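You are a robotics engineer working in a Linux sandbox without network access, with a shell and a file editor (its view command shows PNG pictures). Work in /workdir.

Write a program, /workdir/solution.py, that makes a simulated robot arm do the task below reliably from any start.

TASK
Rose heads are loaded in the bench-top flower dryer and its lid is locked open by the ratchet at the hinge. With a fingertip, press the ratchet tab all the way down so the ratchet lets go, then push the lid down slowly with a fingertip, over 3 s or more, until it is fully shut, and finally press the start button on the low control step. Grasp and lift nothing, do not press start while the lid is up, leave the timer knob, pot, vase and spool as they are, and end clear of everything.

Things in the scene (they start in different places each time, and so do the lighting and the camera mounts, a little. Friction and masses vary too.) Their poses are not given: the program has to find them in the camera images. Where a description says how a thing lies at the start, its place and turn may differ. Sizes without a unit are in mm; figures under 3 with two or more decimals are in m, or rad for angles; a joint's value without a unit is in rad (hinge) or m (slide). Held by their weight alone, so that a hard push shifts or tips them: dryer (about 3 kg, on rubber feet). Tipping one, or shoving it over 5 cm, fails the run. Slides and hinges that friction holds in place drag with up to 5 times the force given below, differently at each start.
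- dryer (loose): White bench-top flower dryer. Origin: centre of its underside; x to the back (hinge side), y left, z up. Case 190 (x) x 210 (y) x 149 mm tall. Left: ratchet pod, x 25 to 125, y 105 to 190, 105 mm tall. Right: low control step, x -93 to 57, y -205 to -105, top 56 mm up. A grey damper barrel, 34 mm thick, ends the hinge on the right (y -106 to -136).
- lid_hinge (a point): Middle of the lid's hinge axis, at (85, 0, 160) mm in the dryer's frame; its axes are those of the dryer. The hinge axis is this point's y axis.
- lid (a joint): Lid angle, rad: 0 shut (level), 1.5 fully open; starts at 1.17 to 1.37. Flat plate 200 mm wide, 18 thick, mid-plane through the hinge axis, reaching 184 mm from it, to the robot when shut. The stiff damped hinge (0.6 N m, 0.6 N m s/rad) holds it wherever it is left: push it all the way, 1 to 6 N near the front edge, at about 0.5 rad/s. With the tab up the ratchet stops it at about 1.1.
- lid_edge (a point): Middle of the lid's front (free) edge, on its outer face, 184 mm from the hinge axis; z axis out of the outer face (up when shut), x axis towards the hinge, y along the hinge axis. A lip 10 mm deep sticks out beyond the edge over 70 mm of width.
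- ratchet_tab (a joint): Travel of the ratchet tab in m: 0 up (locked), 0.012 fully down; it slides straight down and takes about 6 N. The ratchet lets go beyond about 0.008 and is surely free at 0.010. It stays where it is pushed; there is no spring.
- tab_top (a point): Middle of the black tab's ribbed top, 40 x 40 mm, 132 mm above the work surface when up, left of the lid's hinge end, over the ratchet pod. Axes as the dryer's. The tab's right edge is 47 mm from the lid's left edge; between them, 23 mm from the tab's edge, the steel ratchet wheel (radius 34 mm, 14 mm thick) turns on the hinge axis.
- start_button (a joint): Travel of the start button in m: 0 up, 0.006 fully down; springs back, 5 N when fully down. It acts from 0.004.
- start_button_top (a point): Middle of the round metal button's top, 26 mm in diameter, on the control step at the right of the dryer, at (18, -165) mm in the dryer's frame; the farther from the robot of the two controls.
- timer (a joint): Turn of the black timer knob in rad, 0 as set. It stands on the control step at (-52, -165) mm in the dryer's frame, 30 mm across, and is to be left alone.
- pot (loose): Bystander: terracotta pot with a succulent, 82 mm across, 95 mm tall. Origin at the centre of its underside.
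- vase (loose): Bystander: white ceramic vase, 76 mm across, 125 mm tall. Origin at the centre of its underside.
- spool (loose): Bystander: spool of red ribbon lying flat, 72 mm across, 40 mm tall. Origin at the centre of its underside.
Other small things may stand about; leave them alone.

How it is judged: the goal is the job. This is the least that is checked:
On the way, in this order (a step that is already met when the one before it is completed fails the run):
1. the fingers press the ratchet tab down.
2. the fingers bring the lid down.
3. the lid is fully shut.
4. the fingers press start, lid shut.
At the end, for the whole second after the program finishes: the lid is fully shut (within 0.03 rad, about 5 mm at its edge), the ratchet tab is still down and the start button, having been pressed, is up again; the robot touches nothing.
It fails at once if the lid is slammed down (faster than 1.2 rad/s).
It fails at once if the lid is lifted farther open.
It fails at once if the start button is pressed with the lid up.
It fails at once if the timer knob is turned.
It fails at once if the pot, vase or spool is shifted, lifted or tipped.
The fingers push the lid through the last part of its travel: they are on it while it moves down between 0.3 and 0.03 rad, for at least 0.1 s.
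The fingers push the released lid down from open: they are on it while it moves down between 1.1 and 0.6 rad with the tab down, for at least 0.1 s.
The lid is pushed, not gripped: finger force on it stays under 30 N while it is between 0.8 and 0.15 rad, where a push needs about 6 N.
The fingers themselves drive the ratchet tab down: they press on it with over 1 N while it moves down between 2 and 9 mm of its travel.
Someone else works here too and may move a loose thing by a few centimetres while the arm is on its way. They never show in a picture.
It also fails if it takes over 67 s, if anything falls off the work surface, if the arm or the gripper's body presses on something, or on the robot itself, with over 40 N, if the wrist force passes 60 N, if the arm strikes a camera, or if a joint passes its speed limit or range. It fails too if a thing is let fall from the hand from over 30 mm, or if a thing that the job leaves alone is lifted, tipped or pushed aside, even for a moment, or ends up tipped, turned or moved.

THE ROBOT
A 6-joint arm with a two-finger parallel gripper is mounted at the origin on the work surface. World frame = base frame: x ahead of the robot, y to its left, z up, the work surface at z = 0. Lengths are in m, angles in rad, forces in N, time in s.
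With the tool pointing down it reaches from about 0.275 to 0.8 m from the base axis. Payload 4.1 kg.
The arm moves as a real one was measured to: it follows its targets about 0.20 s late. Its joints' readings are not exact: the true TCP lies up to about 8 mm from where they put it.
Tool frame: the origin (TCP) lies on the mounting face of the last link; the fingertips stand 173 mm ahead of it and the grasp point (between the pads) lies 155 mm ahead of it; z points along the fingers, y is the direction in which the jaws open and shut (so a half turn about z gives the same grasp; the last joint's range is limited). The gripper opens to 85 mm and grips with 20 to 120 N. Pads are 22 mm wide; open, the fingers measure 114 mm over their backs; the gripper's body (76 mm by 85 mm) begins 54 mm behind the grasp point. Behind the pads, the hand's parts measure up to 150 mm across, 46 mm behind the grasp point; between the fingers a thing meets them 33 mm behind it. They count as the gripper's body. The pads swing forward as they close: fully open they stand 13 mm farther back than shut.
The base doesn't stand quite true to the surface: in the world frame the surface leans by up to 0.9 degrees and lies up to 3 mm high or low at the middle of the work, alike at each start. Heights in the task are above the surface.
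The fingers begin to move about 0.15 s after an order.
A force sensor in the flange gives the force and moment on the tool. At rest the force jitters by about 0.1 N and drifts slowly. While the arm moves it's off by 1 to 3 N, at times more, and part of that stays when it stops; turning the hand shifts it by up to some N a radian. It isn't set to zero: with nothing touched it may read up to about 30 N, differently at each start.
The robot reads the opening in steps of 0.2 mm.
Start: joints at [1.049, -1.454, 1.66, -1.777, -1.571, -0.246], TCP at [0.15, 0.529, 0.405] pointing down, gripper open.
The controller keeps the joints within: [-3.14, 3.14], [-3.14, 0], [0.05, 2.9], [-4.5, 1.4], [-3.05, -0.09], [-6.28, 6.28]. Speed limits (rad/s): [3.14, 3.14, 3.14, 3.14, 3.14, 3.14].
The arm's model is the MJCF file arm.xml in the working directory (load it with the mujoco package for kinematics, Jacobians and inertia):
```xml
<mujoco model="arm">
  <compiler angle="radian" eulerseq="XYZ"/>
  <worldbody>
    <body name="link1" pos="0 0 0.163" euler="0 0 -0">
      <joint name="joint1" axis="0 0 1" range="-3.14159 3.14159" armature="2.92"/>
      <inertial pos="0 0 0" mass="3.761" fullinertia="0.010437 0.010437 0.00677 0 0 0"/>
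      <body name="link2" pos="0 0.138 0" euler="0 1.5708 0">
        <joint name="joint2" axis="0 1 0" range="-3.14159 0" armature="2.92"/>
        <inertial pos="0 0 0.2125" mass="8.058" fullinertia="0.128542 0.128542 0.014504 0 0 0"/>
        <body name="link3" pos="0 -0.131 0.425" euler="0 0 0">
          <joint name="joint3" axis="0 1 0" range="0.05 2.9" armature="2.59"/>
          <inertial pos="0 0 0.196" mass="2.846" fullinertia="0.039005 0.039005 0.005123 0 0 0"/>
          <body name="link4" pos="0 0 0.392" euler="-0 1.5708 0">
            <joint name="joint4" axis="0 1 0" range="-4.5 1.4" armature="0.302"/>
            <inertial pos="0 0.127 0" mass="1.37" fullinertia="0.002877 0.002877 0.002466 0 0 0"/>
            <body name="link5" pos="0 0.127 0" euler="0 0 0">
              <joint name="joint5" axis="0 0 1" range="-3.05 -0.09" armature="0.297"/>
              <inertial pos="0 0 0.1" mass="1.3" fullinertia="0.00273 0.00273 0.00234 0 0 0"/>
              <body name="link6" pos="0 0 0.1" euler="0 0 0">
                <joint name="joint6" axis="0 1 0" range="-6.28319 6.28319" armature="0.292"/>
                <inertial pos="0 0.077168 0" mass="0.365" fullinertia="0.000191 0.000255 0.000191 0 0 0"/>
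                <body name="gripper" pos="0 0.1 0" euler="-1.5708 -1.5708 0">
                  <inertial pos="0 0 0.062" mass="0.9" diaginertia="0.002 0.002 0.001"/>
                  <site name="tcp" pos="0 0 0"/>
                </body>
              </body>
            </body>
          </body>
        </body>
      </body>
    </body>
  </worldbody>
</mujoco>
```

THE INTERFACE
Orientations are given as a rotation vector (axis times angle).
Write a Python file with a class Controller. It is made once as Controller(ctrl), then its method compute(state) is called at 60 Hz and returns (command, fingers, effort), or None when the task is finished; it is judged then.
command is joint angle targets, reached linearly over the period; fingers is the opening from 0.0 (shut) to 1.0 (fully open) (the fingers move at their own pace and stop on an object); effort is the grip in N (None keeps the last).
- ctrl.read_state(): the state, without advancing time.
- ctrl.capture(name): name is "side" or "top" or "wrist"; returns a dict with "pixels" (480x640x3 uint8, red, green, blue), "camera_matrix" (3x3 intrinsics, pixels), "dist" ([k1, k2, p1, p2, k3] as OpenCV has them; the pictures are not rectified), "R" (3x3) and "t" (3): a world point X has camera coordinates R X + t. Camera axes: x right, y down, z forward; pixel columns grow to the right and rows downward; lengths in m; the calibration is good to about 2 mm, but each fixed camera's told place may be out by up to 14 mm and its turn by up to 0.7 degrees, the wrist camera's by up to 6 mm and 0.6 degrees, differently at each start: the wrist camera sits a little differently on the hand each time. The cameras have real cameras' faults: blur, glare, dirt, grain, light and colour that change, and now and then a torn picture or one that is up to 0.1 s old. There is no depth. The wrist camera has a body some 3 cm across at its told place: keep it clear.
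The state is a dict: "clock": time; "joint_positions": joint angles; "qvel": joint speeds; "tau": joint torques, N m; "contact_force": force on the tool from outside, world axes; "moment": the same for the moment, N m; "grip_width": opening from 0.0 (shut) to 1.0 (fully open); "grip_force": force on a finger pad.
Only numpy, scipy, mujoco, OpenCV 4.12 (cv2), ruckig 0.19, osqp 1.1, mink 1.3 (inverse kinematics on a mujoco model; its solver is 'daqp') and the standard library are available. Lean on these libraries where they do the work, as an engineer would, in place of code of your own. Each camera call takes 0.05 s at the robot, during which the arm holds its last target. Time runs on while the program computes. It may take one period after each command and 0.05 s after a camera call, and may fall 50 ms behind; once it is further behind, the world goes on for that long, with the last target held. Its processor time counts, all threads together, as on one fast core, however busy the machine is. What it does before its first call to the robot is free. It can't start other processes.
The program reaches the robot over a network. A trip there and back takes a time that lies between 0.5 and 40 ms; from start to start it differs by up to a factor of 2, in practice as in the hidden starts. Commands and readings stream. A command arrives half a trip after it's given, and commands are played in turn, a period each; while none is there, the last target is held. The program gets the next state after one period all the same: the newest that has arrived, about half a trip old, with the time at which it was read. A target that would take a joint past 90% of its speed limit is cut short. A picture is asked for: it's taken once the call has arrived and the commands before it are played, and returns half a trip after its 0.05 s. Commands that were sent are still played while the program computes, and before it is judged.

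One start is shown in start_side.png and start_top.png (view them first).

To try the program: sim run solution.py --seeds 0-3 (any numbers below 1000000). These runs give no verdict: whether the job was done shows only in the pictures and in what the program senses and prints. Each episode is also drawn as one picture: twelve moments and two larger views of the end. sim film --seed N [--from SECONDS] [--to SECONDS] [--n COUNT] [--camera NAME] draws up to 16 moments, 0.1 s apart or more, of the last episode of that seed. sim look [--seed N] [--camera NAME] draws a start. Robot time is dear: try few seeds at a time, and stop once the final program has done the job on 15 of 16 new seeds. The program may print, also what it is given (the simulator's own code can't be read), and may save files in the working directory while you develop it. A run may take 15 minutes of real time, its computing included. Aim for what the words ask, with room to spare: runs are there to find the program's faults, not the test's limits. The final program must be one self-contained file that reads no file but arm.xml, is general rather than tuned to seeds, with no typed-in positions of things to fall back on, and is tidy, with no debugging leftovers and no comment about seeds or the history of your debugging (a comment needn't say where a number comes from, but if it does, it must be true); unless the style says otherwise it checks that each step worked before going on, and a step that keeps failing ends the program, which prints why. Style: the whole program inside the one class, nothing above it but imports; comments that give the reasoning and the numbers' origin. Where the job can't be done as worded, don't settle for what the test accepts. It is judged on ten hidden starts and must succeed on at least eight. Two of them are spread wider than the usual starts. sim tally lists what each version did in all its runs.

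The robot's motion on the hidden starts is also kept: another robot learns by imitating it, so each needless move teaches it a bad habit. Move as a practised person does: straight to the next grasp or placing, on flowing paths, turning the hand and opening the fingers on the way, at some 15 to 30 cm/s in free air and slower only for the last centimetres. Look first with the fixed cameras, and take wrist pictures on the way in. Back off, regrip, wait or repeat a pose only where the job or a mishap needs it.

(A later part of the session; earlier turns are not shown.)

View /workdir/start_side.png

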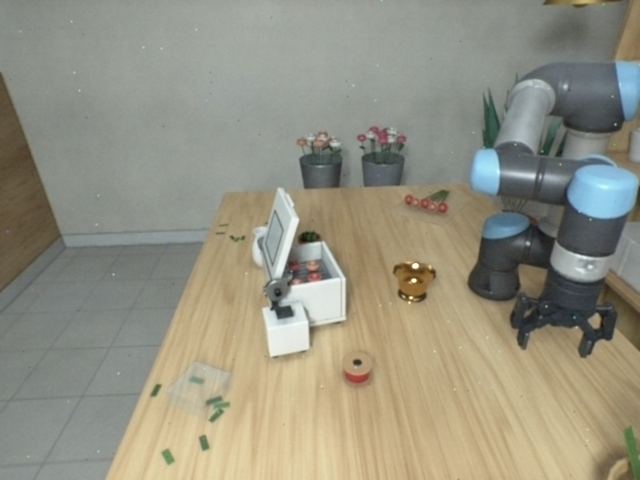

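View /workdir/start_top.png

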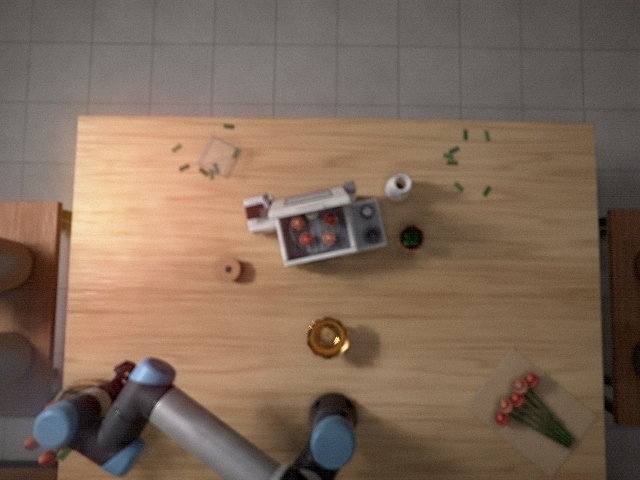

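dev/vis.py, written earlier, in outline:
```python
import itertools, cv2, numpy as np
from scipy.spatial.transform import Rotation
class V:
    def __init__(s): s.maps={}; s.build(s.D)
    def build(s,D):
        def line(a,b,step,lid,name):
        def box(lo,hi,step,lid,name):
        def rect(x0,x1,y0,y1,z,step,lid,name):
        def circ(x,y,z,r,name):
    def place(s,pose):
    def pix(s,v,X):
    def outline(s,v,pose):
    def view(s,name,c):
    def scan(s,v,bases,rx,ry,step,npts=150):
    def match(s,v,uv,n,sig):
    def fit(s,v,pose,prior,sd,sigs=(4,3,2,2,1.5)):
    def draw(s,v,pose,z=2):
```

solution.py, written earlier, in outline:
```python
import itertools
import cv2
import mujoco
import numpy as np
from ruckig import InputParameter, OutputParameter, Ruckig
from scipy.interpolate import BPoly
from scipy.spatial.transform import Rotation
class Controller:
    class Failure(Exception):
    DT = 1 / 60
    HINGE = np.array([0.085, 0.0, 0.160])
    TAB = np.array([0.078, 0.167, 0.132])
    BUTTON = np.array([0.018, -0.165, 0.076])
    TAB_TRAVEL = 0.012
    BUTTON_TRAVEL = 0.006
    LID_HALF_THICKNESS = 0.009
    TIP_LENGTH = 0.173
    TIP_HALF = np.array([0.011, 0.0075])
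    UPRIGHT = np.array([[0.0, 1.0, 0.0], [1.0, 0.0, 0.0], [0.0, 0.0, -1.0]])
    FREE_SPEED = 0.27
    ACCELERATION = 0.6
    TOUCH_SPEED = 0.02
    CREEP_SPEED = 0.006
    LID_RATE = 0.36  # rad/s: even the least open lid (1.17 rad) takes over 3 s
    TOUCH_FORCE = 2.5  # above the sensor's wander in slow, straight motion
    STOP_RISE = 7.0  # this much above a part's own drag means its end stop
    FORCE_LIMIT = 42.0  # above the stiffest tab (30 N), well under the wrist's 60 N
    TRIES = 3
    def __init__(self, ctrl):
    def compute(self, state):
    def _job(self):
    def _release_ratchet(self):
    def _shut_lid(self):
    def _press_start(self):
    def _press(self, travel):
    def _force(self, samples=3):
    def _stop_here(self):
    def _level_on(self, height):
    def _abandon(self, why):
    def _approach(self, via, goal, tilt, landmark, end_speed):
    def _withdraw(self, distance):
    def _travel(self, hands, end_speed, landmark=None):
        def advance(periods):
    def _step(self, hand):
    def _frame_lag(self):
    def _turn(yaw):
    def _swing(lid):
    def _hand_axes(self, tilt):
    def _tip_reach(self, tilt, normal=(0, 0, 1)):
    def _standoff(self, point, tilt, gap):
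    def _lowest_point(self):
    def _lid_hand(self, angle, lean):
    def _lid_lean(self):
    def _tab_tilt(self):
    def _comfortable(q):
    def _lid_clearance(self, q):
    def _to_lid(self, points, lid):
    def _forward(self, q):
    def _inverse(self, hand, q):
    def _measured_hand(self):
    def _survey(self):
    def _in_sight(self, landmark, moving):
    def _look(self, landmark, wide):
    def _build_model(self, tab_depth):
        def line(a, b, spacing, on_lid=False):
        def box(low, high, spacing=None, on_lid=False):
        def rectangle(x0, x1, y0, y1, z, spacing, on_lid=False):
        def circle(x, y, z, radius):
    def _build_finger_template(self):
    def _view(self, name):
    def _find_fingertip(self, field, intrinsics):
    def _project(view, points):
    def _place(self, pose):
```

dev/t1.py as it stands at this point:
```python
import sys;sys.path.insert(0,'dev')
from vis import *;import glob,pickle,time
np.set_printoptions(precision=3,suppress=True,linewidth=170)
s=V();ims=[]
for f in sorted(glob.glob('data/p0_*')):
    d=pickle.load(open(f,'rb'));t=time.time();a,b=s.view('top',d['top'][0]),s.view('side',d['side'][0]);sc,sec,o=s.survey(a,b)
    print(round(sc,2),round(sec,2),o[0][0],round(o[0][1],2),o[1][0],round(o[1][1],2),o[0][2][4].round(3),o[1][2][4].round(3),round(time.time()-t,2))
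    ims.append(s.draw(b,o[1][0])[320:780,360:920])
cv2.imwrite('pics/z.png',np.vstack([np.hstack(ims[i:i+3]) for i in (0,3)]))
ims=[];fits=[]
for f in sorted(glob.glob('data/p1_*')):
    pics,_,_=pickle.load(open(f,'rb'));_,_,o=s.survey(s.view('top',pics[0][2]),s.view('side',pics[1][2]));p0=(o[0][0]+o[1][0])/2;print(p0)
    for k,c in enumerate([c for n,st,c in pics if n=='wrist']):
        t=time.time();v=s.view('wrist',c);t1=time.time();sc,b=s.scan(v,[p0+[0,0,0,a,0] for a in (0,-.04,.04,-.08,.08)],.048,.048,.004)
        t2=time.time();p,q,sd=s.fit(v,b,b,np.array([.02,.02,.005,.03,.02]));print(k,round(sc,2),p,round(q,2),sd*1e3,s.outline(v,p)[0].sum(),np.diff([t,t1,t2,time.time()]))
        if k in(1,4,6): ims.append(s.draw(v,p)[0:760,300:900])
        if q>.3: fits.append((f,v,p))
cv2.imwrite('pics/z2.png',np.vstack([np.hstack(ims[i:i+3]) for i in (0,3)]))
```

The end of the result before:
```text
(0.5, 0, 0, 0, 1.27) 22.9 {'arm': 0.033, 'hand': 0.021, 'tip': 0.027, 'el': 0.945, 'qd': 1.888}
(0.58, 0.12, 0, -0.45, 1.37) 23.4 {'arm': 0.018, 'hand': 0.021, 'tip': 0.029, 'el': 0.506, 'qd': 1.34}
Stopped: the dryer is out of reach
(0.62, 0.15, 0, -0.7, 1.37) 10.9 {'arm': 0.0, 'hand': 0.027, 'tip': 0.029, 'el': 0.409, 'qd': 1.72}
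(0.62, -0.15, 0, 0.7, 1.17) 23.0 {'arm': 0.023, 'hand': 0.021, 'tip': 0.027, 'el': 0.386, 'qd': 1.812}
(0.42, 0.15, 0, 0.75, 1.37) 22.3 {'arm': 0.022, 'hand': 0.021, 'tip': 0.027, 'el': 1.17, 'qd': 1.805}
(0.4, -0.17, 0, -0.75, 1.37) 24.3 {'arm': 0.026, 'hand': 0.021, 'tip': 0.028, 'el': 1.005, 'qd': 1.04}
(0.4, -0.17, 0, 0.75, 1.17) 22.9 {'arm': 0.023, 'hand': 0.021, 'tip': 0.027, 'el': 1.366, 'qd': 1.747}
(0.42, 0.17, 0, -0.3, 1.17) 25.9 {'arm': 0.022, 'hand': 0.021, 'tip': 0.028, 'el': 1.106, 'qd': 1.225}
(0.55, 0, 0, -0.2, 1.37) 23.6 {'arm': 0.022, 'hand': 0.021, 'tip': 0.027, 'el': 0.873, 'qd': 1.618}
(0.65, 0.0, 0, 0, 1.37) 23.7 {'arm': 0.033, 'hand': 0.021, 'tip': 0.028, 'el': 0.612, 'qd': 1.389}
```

```bash
cd /workdir; cat > dev/go.sh <<'E'
cd /workdir; cat solution.py dev/logger.py > dev/logged.py; sim run dev/logged.py --seeds $1
E
cat > dev/rep.py <<'E'
import sys;sys.path.insert(0,'.')
import pickle,glob,numpy as np,cv2
from solution import Controller as C
np.set_printoptions(precision=3,suppress=True,linewidth=170)
def plot(series,t,W=900,H=230,title=''):
    im=np.full((H,W,3),255,np.uint8);lo=min(np.min(s) for s in series);hi=max(np.max(s) for s in series)+1e-9
    X=lambda x:40+(x-t.min())/(np.ptp(t)+1e-9)*(W-45);Y=lambda y:H-15-(y-lo)/(hi-lo)*(H-30)
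    for v in np.linspace(lo,hi,5): cv2.line(im,(40,int(Y(v))),(W,int(Y(v))),(225,)*3);cv2.putText(im,'%.3g'%v,(0,int(Y(v))+3),0,.35,(0,0,0))
    for v in np.linspace(t.min(),t.max(),11)[:-1]: cv2.line(im,(int(X(v)),0),(int(X(v)),H),(225,)*3);cv2.putText(im,'%.3g'%v,(int(X(v)),H-2),0,.35,(0,0,0))
    for s,c in zip(series,[(0,0,220),(0,150,0),(220,0,0),(0,0,0)]): cv2.polylines(im,[np.int32(np.c_[X(t),Y(s)])],False,c,1,cv2.LINE_AA)
    cv2.putText(im,title,(50,12),0,.45,(0,0,0));return im
n=int(sys.argv[1]);rows=[]
for f in sorted(glob.glob('data/r_*'))[-n:]:
    log,pics,ev=pickle.load(open(f,'rb'));print(f)
    if '-v' in sys.argv:
      for p in pics:
        if 'fits' not in p: continue
        g,r,m=p['fits'][-1];print(p['name'],'%.2f'%p['t'],r,'n',np.isfinite(m).sum(),'%.2f'%np.nanmean(m),*([p['ok'],p['hand'][:3]-p['lm'],'%.3f'%p['cpu'],p['fs']] if 'ok' in p else []))
    t=np.array([l['st']['clock'] for l in log]);F=np.array([l['st']['contact_force'] for l in log]);F=(F-F[0])@C._turn(log[-1]['frame'][3]);tip=np.array([l['tip'] for l in log]);low=np.array([l['low']+l['frame'][2] for l in log])
    v=np.linalg.norm(tip[2:]-tip[:-2],axis=1)/(t[2:]-t[:-2]+1e-6)
    r=[plot(list(F.T),t,600,title='F '+f[-10:]),plot([v],t[1:-1],600,title='speed')]
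    for e in [e for e in ev if e[0]=='press'][:2]:
        k=(t>e[1]-.2)&(t<e[2]+.25);r.append(plot([F[k,2]-F[k,2][0]],-low[k]*1e3,330,title='Fz vs -z'))
    while len(r)<4: r.append(np.zeros((230,330,3),np.uint8))
    rows.append(np.hstack(r))
cv2.imwrite('pics/rep.png',np.vstack(rows))
E
bash dev/go.sh 0-1; python dev/rep.py 2 -v
```

View /workdir/pics/rep.png

```text
seed 0: ran (20.48 s, 0.42 s of it while the program computed)
  peaks (forces smoothed over 0.04 s; joint_speed as a share of its limit): {'wrist_N': 28.12, 'joint_speed': 0.25}
  printed:
    Done: tab down, lid shut, start pressed.
    /workdir/data/r_1799218204547382.pkl [ 5.680e-01  1.000e-03 -0.000e+00 -3.260e-01  1.267e+00]
    press [4.1333 7.6333 0.0132]
    level [7.6333e+00 2.6000e-03 3.5000e-03]
    level [1.37833e+01 4.50000e-03 2.70000e-03]
    press [1.61833e+01 1.80000e+01 5.40000e-03]
seed 1: ran (18.65 s, 0.44 s of it while the program computed)
  peaks (forces smoothed over 0.04 s; joint_speed as a share of its limit): {'wrist_N': 29.06, 'joint_speed': 0.41}
  printed:
    Done: tab down, lid shut, start pressed.
    /workdir/data/r_1799218200688241.pkl [ 0.454  0.078 -0.     0.701  1.206]
    press [3.325  6.6083 0.0126]
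    level [ 6.6083e+00  2.0000e-03 -1.1000e-03]
    level [ 1.25667e+01  3.90000e-03 -2.30000e-03]
    press [1.44417e+01 1.61750e+01 4.50000e-03]
seed 0 drawn, picture: /workdir/pics/film_12_0.png
seed 1 drawn, picture: /workdir/pics/film_12_1.png
2 run
data/r_1799218200688241.pkl
side 0.02 [ 0.457  0.071 -0.     0.692  1.225] n 373 0.50
wrist 2.21 [ 0.469  0.072 -0.001  0.704  1.206] n 88 0.71 False [-0.004  0.093  0.199] 0.072 (8, 29)
wrist 2.47 [ 0.468  0.072 -0.001  0.704  1.206] n 89 0.59 True [-0.001  0.037  0.178] 0.063 (8, 29)
wrist 2.73 [ 0.468  0.071 -0.001  0.705  1.206] n 100 0.72 True [-0.002  0.013  0.122] 0.147 (8, 29)
wrist 3.00 [ 0.467  0.071 -0.001  0.703  1.206] n 95 0.77 True [-0.002  0.008  0.079] 0.100 (8, 29)
wrist 7.28 [ 0.467  0.071 -0.003  0.703  1.206] n 112 0.71 False [0.002 0.001 0.057] 0.100 (8, 29)
wrist 7.54 [ 0.468  0.073 -0.002  0.707  1.206] n 136 0.73 True [ 0.004 -0.005  0.125] 0.065 (8, 29)
wrist 7.81 [ 0.468  0.072 -0.002  0.71   1.192] n 193 0.68 True [ 0.006 -0.042  0.181] 0.065 (8, 29)
wrist 8.07 [ 0.468  0.071 -0.002  0.712  1.163] n 227 0.54 True [-0.001 -0.103  0.198] 0.089 (9, 29)
wrist 13.67 [ 0.466  0.066 -0.005  0.721 -0.005] n 168 0.44 False [-0.027  0.041  0.159] 0.076 (9, 29)
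wrist 13.93 [ 0.466  0.069 -0.001  0.709 -0.002] n 245 0.54 True [-0.006 -0.001  0.118] 0.077 (9, 29)
wrist 14.19 [ 0.467  0.069 -0.     0.704 -0.009] n 192 0.44 True [ 0.002 -0.007  0.073] 0.084 (9, 29)
data/r_1799218204547382.pkl
side 0.01 [ 0.562  0.009 -0.    -0.309  1.258] n 390 0.53
wrist 3.17 [ 0.573 -0.006  0.    -0.327  1.266] n 135 0.51 False [-0.101  0.043  0.198] 0.062 (24, 31)
wrist 3.44 [ 0.573 -0.006  0.001 -0.325  1.267] n 115 0.53 True [-0.035  0.022  0.182] 0.141 (24, 31)
wrist 3.71 [ 0.573 -0.007  0.002 -0.322  1.267] n 123 0.56 True [0.003 0.009 0.132] 0.071 (25, 31)
wrist 3.97 [ 0.573 -0.007  0.003 -0.323  1.267] n 124 0.58 True [0.007 0.003 0.066] 0.084 (25, 31)
wrist 8.28 [ 0.573 -0.007  0.001 -0.323  1.267] n 127 0.55 False [0.011 0.001 0.053] 0.070 (25, 31)
wrist 8.55 [ 0.573 -0.007  0.001 -0.325  1.267] n 144 0.51 True [ 0.018 -0.003  0.122] 0.063 (25, 31)
wrist 8.82 [ 0.573 -0.007  0.002 -0.325  1.268] n 188 0.47 True [ 0.02  -0.038  0.18 ] 0.079 (25, 31)
wrist 9.08 [ 0.572 -0.008  0.003 -0.324  1.262] n 225 0.46 True [ 0.011 -0.102  0.199] 0.090 (25, 31)
wrist 14.90 [ 0.574 -0.009  0.004 -0.332  0.005] n 165 0.38 False [-0.026  0.04   0.158] 0.085 (25, 31)
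wrist 15.17 [ 0.572 -0.008  0.003 -0.324 -0.002] n 242 0.51 False [-0.006 -0.002  0.116] 0.091 (25, 31)
wrist 15.43 [ 0.577 -0.012  0.004 -0.355 -0.001] n 199 0.41 True [-0.001 -0.008  0.077] 0.094 (25, 31)
wrist 15.70 [ 0.577 -0.012  0.003 -0.349 -0.001] n 195 0.41 True [-0.001 -0.007  0.07 ] 0.083 (25, 31)
wrist 15.97 [ 0.575 -0.011  0.002 -0.34  -0.002] n 182 0.49 True [ 0.    -0.006  0.057] 0.095 (25, 31)
```

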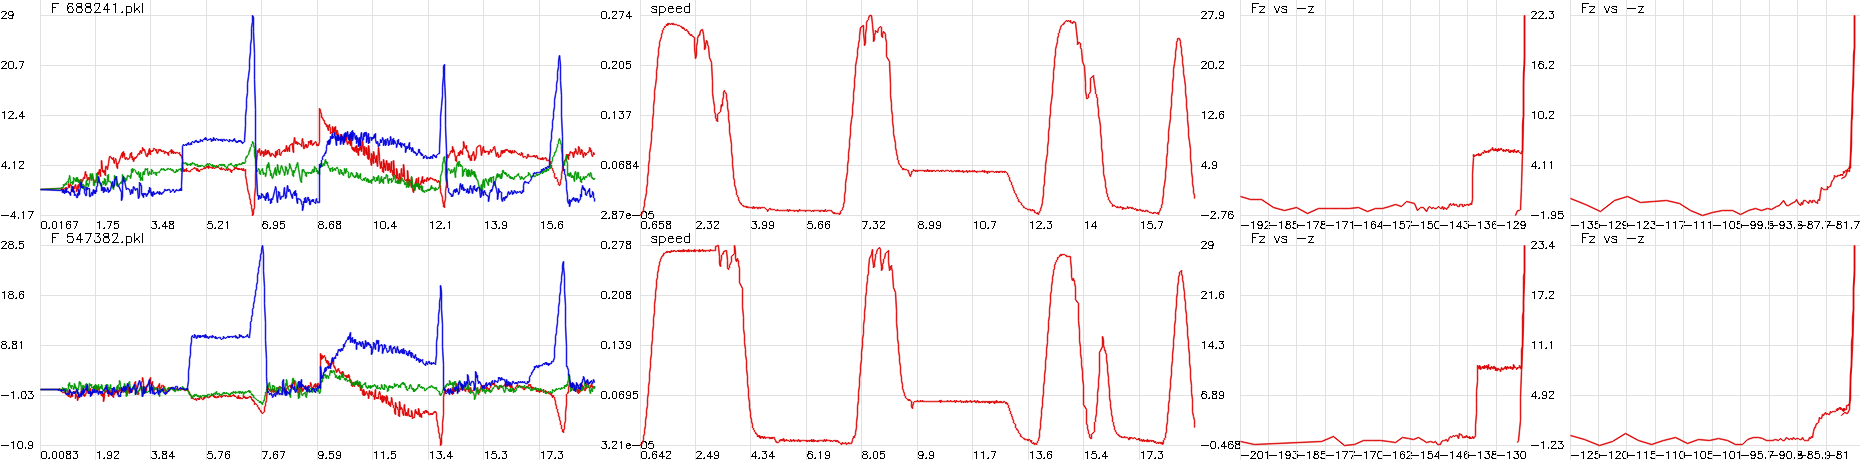

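View /workdir/pics/film_12_0.png

```bash
cd /workdir; cat > dev/ov.py <<'E'
# replay logged wrist pictures through the current solution and draw the fits
import sys;sys.path.insert(0,'.')
import pickle,glob,numpy as np,cv2
from solution import Controller as C
ims=[]
for a in sys.argv[1:]:
    key,idx=a.split(':');f=glob.glob('data/r_*%s*'%key)[0];log,pics,ev=pickle.load(open(f,'rb'))
    class W:
        def capture(s,n): return s.shot
    w=W();c=C(w);w0=[p for p in pics if p['name']=='wrist'][0]['shot'];tip,axes=c._forward(log[0]['st']['joint_positions']);c.tool_to_camera=w0['R']@axes;c.tip_in_camera=w0['R']@tip+w0['t']
    L=[p for p in pics if 'ok' in p];want=[int(i)%len(L) for i in idx.split(',')]
    for i,p in enumerate(L):
        w.shot=p['shot'];v=c._view('wrist')
        if i not in want: continue
        c._build_model(.012 if p['t']>ev[0][2] else 0) if ev else 0
        pose=p['fits'][-1][1];ix,n=c._outline(v,pose);uv=c._project(v,c._place(pose)[0][ix])
        im=cv2.remap(p['shot']['pixels'],*c.undistort['wrist'],cv2.INTER_LINEAR)[...,::-1].copy();im[v['usable']==0]//=np.uint8([1,1,2]);im=cv2.resize(im,None,fx=1.5,fy=1.5)
        for u in uv: cv2.circle(im,tuple(np.int32((u+.5)*1.5).tolist()),1,(255,0,255),-1)
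        cv2.putText(im,'%s %d t=%.2f %s'%(key,i,p['t'],p['ok']),(200,20),0,.6,(0,0,255),2);ims.append(im[:560,190:670])
while len(ims)%4: ims.append(ims[0]*0)
cv2.imwrite('pics/z.png',np.vstack([np.hstack(ims[i:i+4]) for i in range(0,len(ims),4)]))
E
python dev/ov.py 688241:3,7,9,10 547382:8,9,10,12
```

View /workdir/pics/z.png

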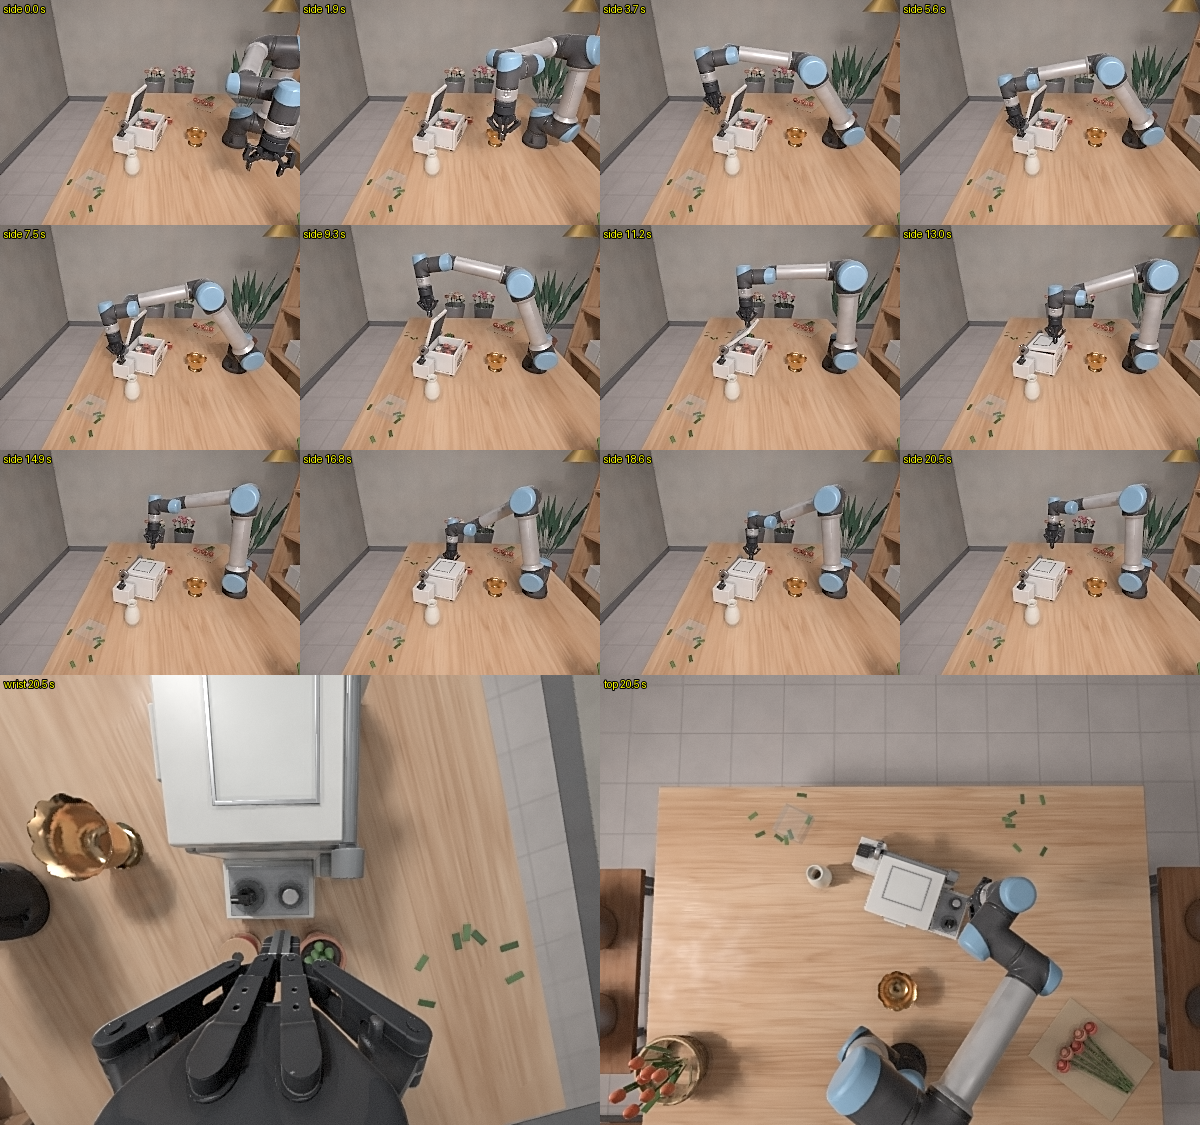

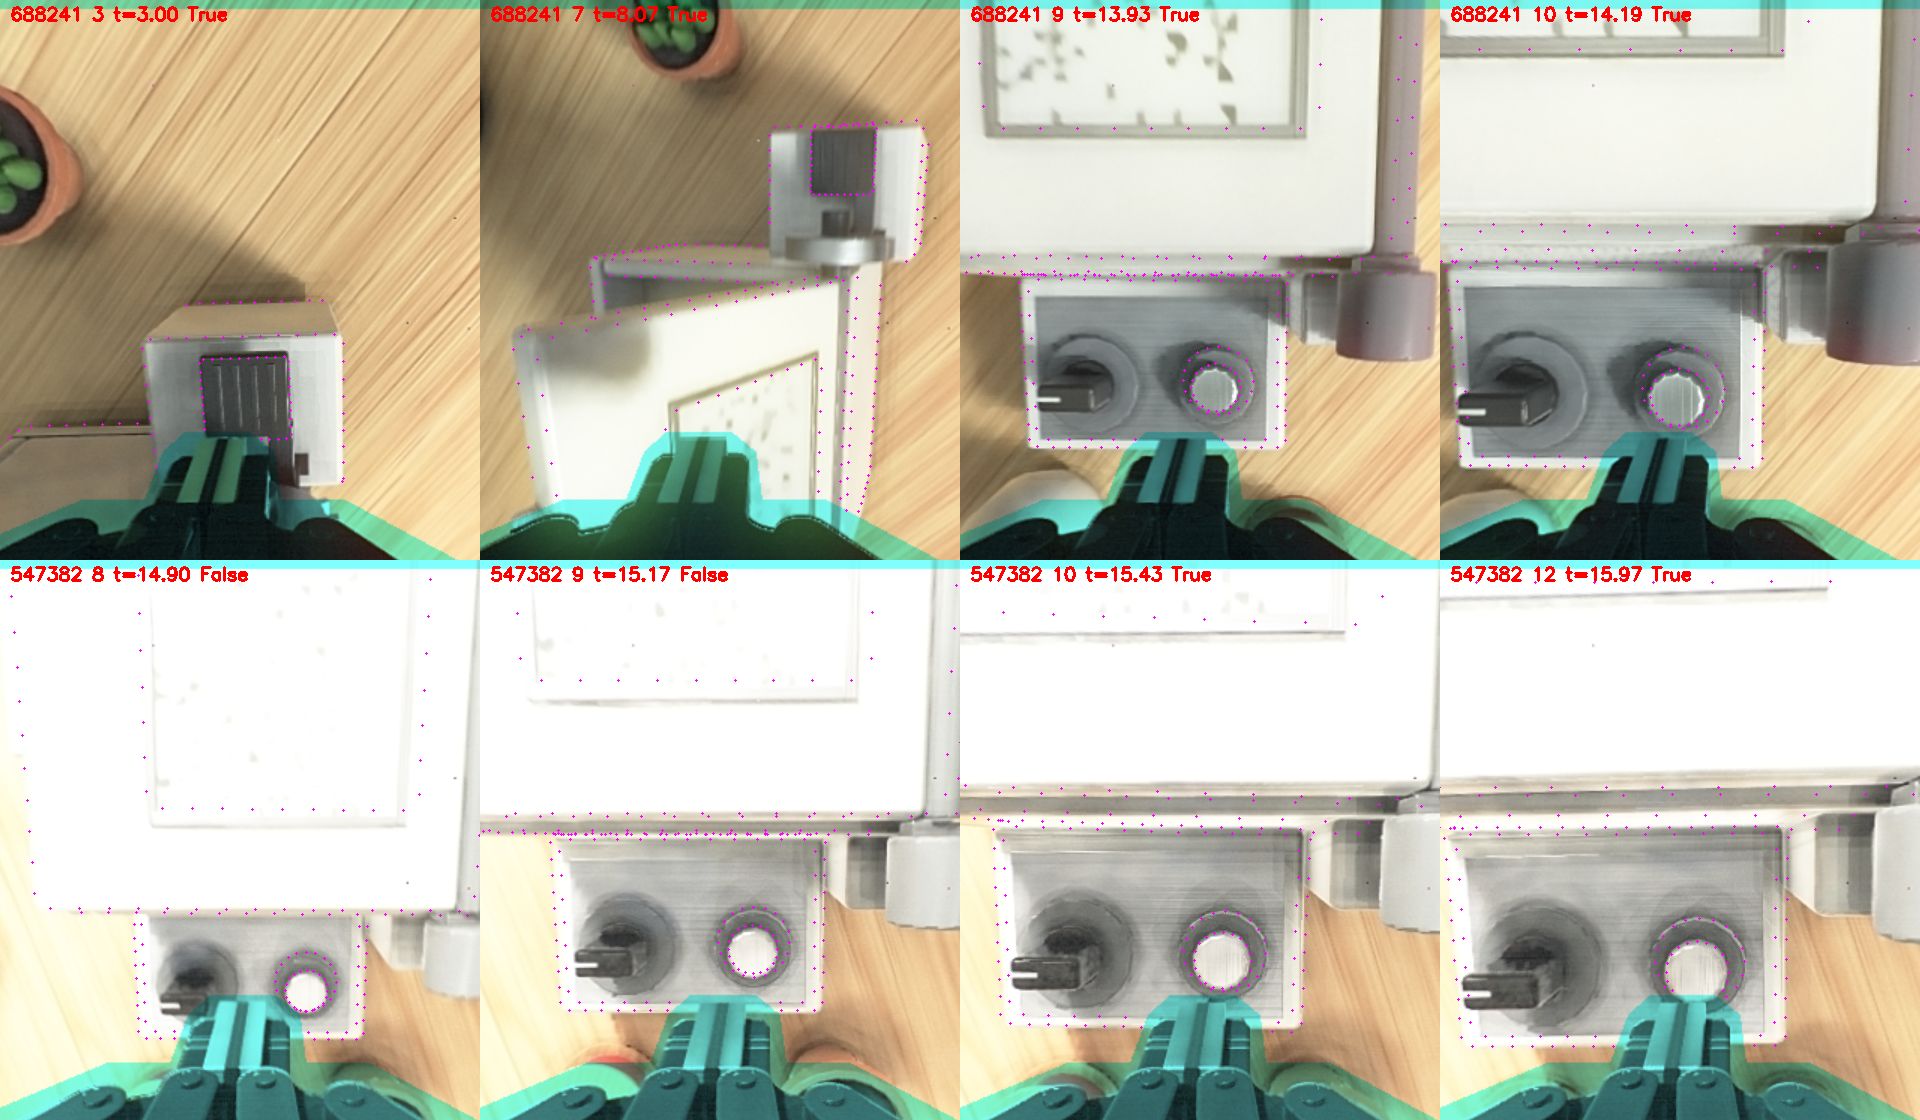

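```bash
cd /workdir; cat > dev/bundle2.py <<'E'
import sys;sys.path.insert(0,'dev')
from vis import *;import glob,pickle,re
np.set_printoptions(precision=3,suppress=True,linewidth=170)
s=V();ims=[]
log,pics,ev=pickle.load(open(glob.glob('data/r_*688241*')[0],'rb'));L=[p for p in pics if 'ok' in p]
for i,z,(x0,x1,y0,y1) in ((8,.169,(-110,110,-140,80)),(9,.056,(-110,110,-220,-100))):
    p=L[i];v=s.view('wrist',p['shot']);pose=p['fits'][-1][1]
    sys.path.insert(0,'.');from solution import Controller as C
    class W:
        def capture(s,n): return p['shot']
    c=C(W());w0=[p for p in pics if p['name']=='wrist'][0]['shot'];tip,axes=c._forward(log[0]['st']['joint_positions']);c.tool_to_camera=w0['R']@axes;c.tip_in_camera=w0['R']@tip+w0['t'];vv=c._view('wrist')
    X,Y=np.meshgrid(np.arange(x0,x1,.25),np.arange(y1,y0,-.25));P=np.c_[X.ravel()/1e3,Y.ravel()/1e3,X.ravel()*0+z]@c._turn(pose[3]).T+pose[:3]
    im=cv2.remap(v['rgb'][...,::-1].copy(),np.float32(c._project(vv,P).reshape(*X.shape,2)),None,cv2.INTER_LINEAR)
    for x in range(x0+10,x1,20):
        cv2.line(im,((x-x0)*4,0),((x-x0)*4,999),(255,0,0),1);cv2.putText(im,str(x),((x-x0)*4,12),0,.4,(0,0,255))
    for y in range(y1,y0,-20):
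        cv2.line(im,(0,(y1-y)*4),(999,(y1-y)*4),(255,0,0),1);cv2.putText(im,str(y),(0,(y1-y)*4),0,.4,(0,0,255))
    ims.append(im)
cv2.imwrite('pics/z.png',np.vstack(ims))
for f in sorted(glob.glob('data/r_*')):
    log,pics,ev=pickle.load(open(f,'rb'));t=np.array([l['st']['clock'] for l in log])
    for e in ev:
      if e[0]=='press':
        k=np.searchsorted(t,e[2])
        print(e)
        for l in log[k-66:k+22:4]: print('  ',round(l['st']['clock'],2),'cmd %.1f low %.1f'%(l['hand'][2]*1e3,l['low']*1e3),(l['st']['contact_force']-log[k-100]['st']['contact_force']).round(1)[2],end=';')
        print()
E
python dev/bundle2.py
```

View /workdir/pics/z.png

```text
('press', 3.325, 6.6083, np.float64(0.012578880469642395))
   5.51 cmd 126.2 low 127.9 0.3;   5.58 cmd 125.8 low 127.5 0.3;   5.64 cmd 125.4 low 127.1 0.0;   5.71 cmd 125.0 low 126.7 -0.0;   5.78 cmd 124.6 low 126.3 0.3;   5.84 cmd 124.2 low 125.9 0.2;   5.91 cmd 123.8 low 125.5 -0.0;   5.97 cmd 123.4 low 125.1 0.1;   6.04 cmd 123.0 low 124.7 0.2;   6.11 cmd 122.6 low 124.3 0.1;   6.17 cmd 122.2 low 123.9 -0.1;   6.24 cmd 121.8 low 123.5 0.1;   6.31 cmd 121.4 low 123.1 -0.1;   6.38 cmd 121.0 low 122.7 -0.2;   6.44 cmd 120.6 low 122.4 4.1;   6.51 cmd 120.2 low 122.2 9.6;   6.58 cmd 119.8 low 122.0 14.8;   6.64 cmd 121.0 low 119.9 19.8;   6.71 cmd 124.6 low 120.0 14.5;   6.78 cmd 130.8 low 120.6 -5.4;   6.84 cmd 139.7 low 122.3 -9.7;   6.91 cmd 151.1 low 126.3 -9.6;
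('press', 14.4417, 16.175, np.float64(0.004482677663533316))
   15.07 cmd 79.1 low 79.7 1.5;   15.14 cmd 78.5 low 79.0 3.2;   15.21 cmd 77.8 low 78.4 3.0;   15.28 cmd 77.1 low 77.8 3.0;   15.34 cmd 76.5 low 77.1 3.3;   15.41 cmd 75.9 low 76.5 4.2;   15.47 cmd 75.5 low 75.8 4.6;   15.54 cmd 75.1 low 75.2 4.6;   15.61 cmd 74.7 low 74.8 4.8;   15.68 cmd 74.3 low 74.3 5.2;   15.74 cmd 73.9 low 73.9 5.3;   15.81 cmd 73.5 low 73.5 5.5;   15.88 cmd 73.1 low 73.1 5.8;   15.94 cmd 72.7 low 72.8 8.4;   16.01 cmd 72.3 low 72.5 12.2;   16.07 cmd 71.9 low 72.4 15.7;   16.14 cmd 71.5 low 72.2 19.3;   16.21 cmd 74.7 low 72.0 23.1;   16.27 cmd 78.4 low 72.1 20.1;   16.34 cmd 84.6 low 72.9 6.7;   16.41 cmd 93.5 low 74.7 4.3;   16.48 cmd 105.1 low 78.6 1.0;
('press', 4.1333, 7.6333, np.float64(0.013237545617897611))
   6.53 cmd 126.9 low 127.8 -0.1;   6.6 cmd 126.5 low 127.4 -0.2;   6.67 cmd 126.1 low 127.0 -0.2;   6.73 cmd 125.7 low 126.6 -0.1;   6.8 cmd 125.3 low 126.2 -0.2;   6.87 cmd 124.9 low 125.7 -0.4;   6.93 cmd 124.5 low 125.4 -0.0;   7.0 cmd 124.1 low 124.9 -0.3;   7.07 cmd 123.7 low 124.6 -0.3;   7.13 cmd 123.3 low 124.1 -0.1;   7.2 cmd 122.9 low 123.7 -0.3;   7.27 cmd 122.5 low 123.4 1.6;   7.33 cmd 122.1 low 123.2 4.1;   7.4 cmd 121.7 low 123.1 6.9;   7.47 cmd 121.3 low 123.0 9.3;   7.53 cmd 120.9 low 122.8 11.8;   7.6 cmd 120.5 low 122.7 14.5;   7.67 cmd 122.5 low 120.0 16.7;   7.73 cmd 126.0 low 120.1 12.9;   7.8 cmd 132.3 low 120.8 -0.7;   7.87 cmd 141.1 low 122.0 -11.2;   7.93 cmd 152.6 low 125.5 -11.6;
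('press', 16.1833, 18.0, np.float64(0.00544054452242336))
   16.9 cmd 78.3 low 78.9 -0.0;   16.97 cmd 77.6 low 78.3 1.3;   17.03 cmd 77.0 low 77.6 2.4;   17.1 cmd 76.4 low 77.0 2.7;   17.17 cmd 76.0 low 76.3 2.9;   17.23 cmd 75.6 low 75.8 3.2;   17.3 cmd 75.2 low 75.2 3.1;   17.37 cmd 74.8 low 74.8 3.3;   17.43 cmd 74.4 low 74.4 3.4;   17.5 cmd 74.0 low 74.0 3.7;   17.57 cmd 73.6 low 73.6 3.2;   17.63 cmd 73.2 low 73.2 3.4;   17.7 cmd 72.8 low 72.8 3.9;   17.77 cmd 72.4 low 72.4 4.8;   17.83 cmd 72.0 low 72.1 9.6;   17.9 cmd 71.6 low 72.0 13.5;   17.97 cmd 71.2 low 71.8 17.6;   18.03 cmd 74.3 low 71.6 21.9;   18.1 cmd 78.0 low 71.7 20.7;   18.17 cmd 84.2 low 72.3 6.9;   18.23 cmd 93.1 low 73.9 2.6;   18.3 cmd 104.7 low 77.6 0.8;
```

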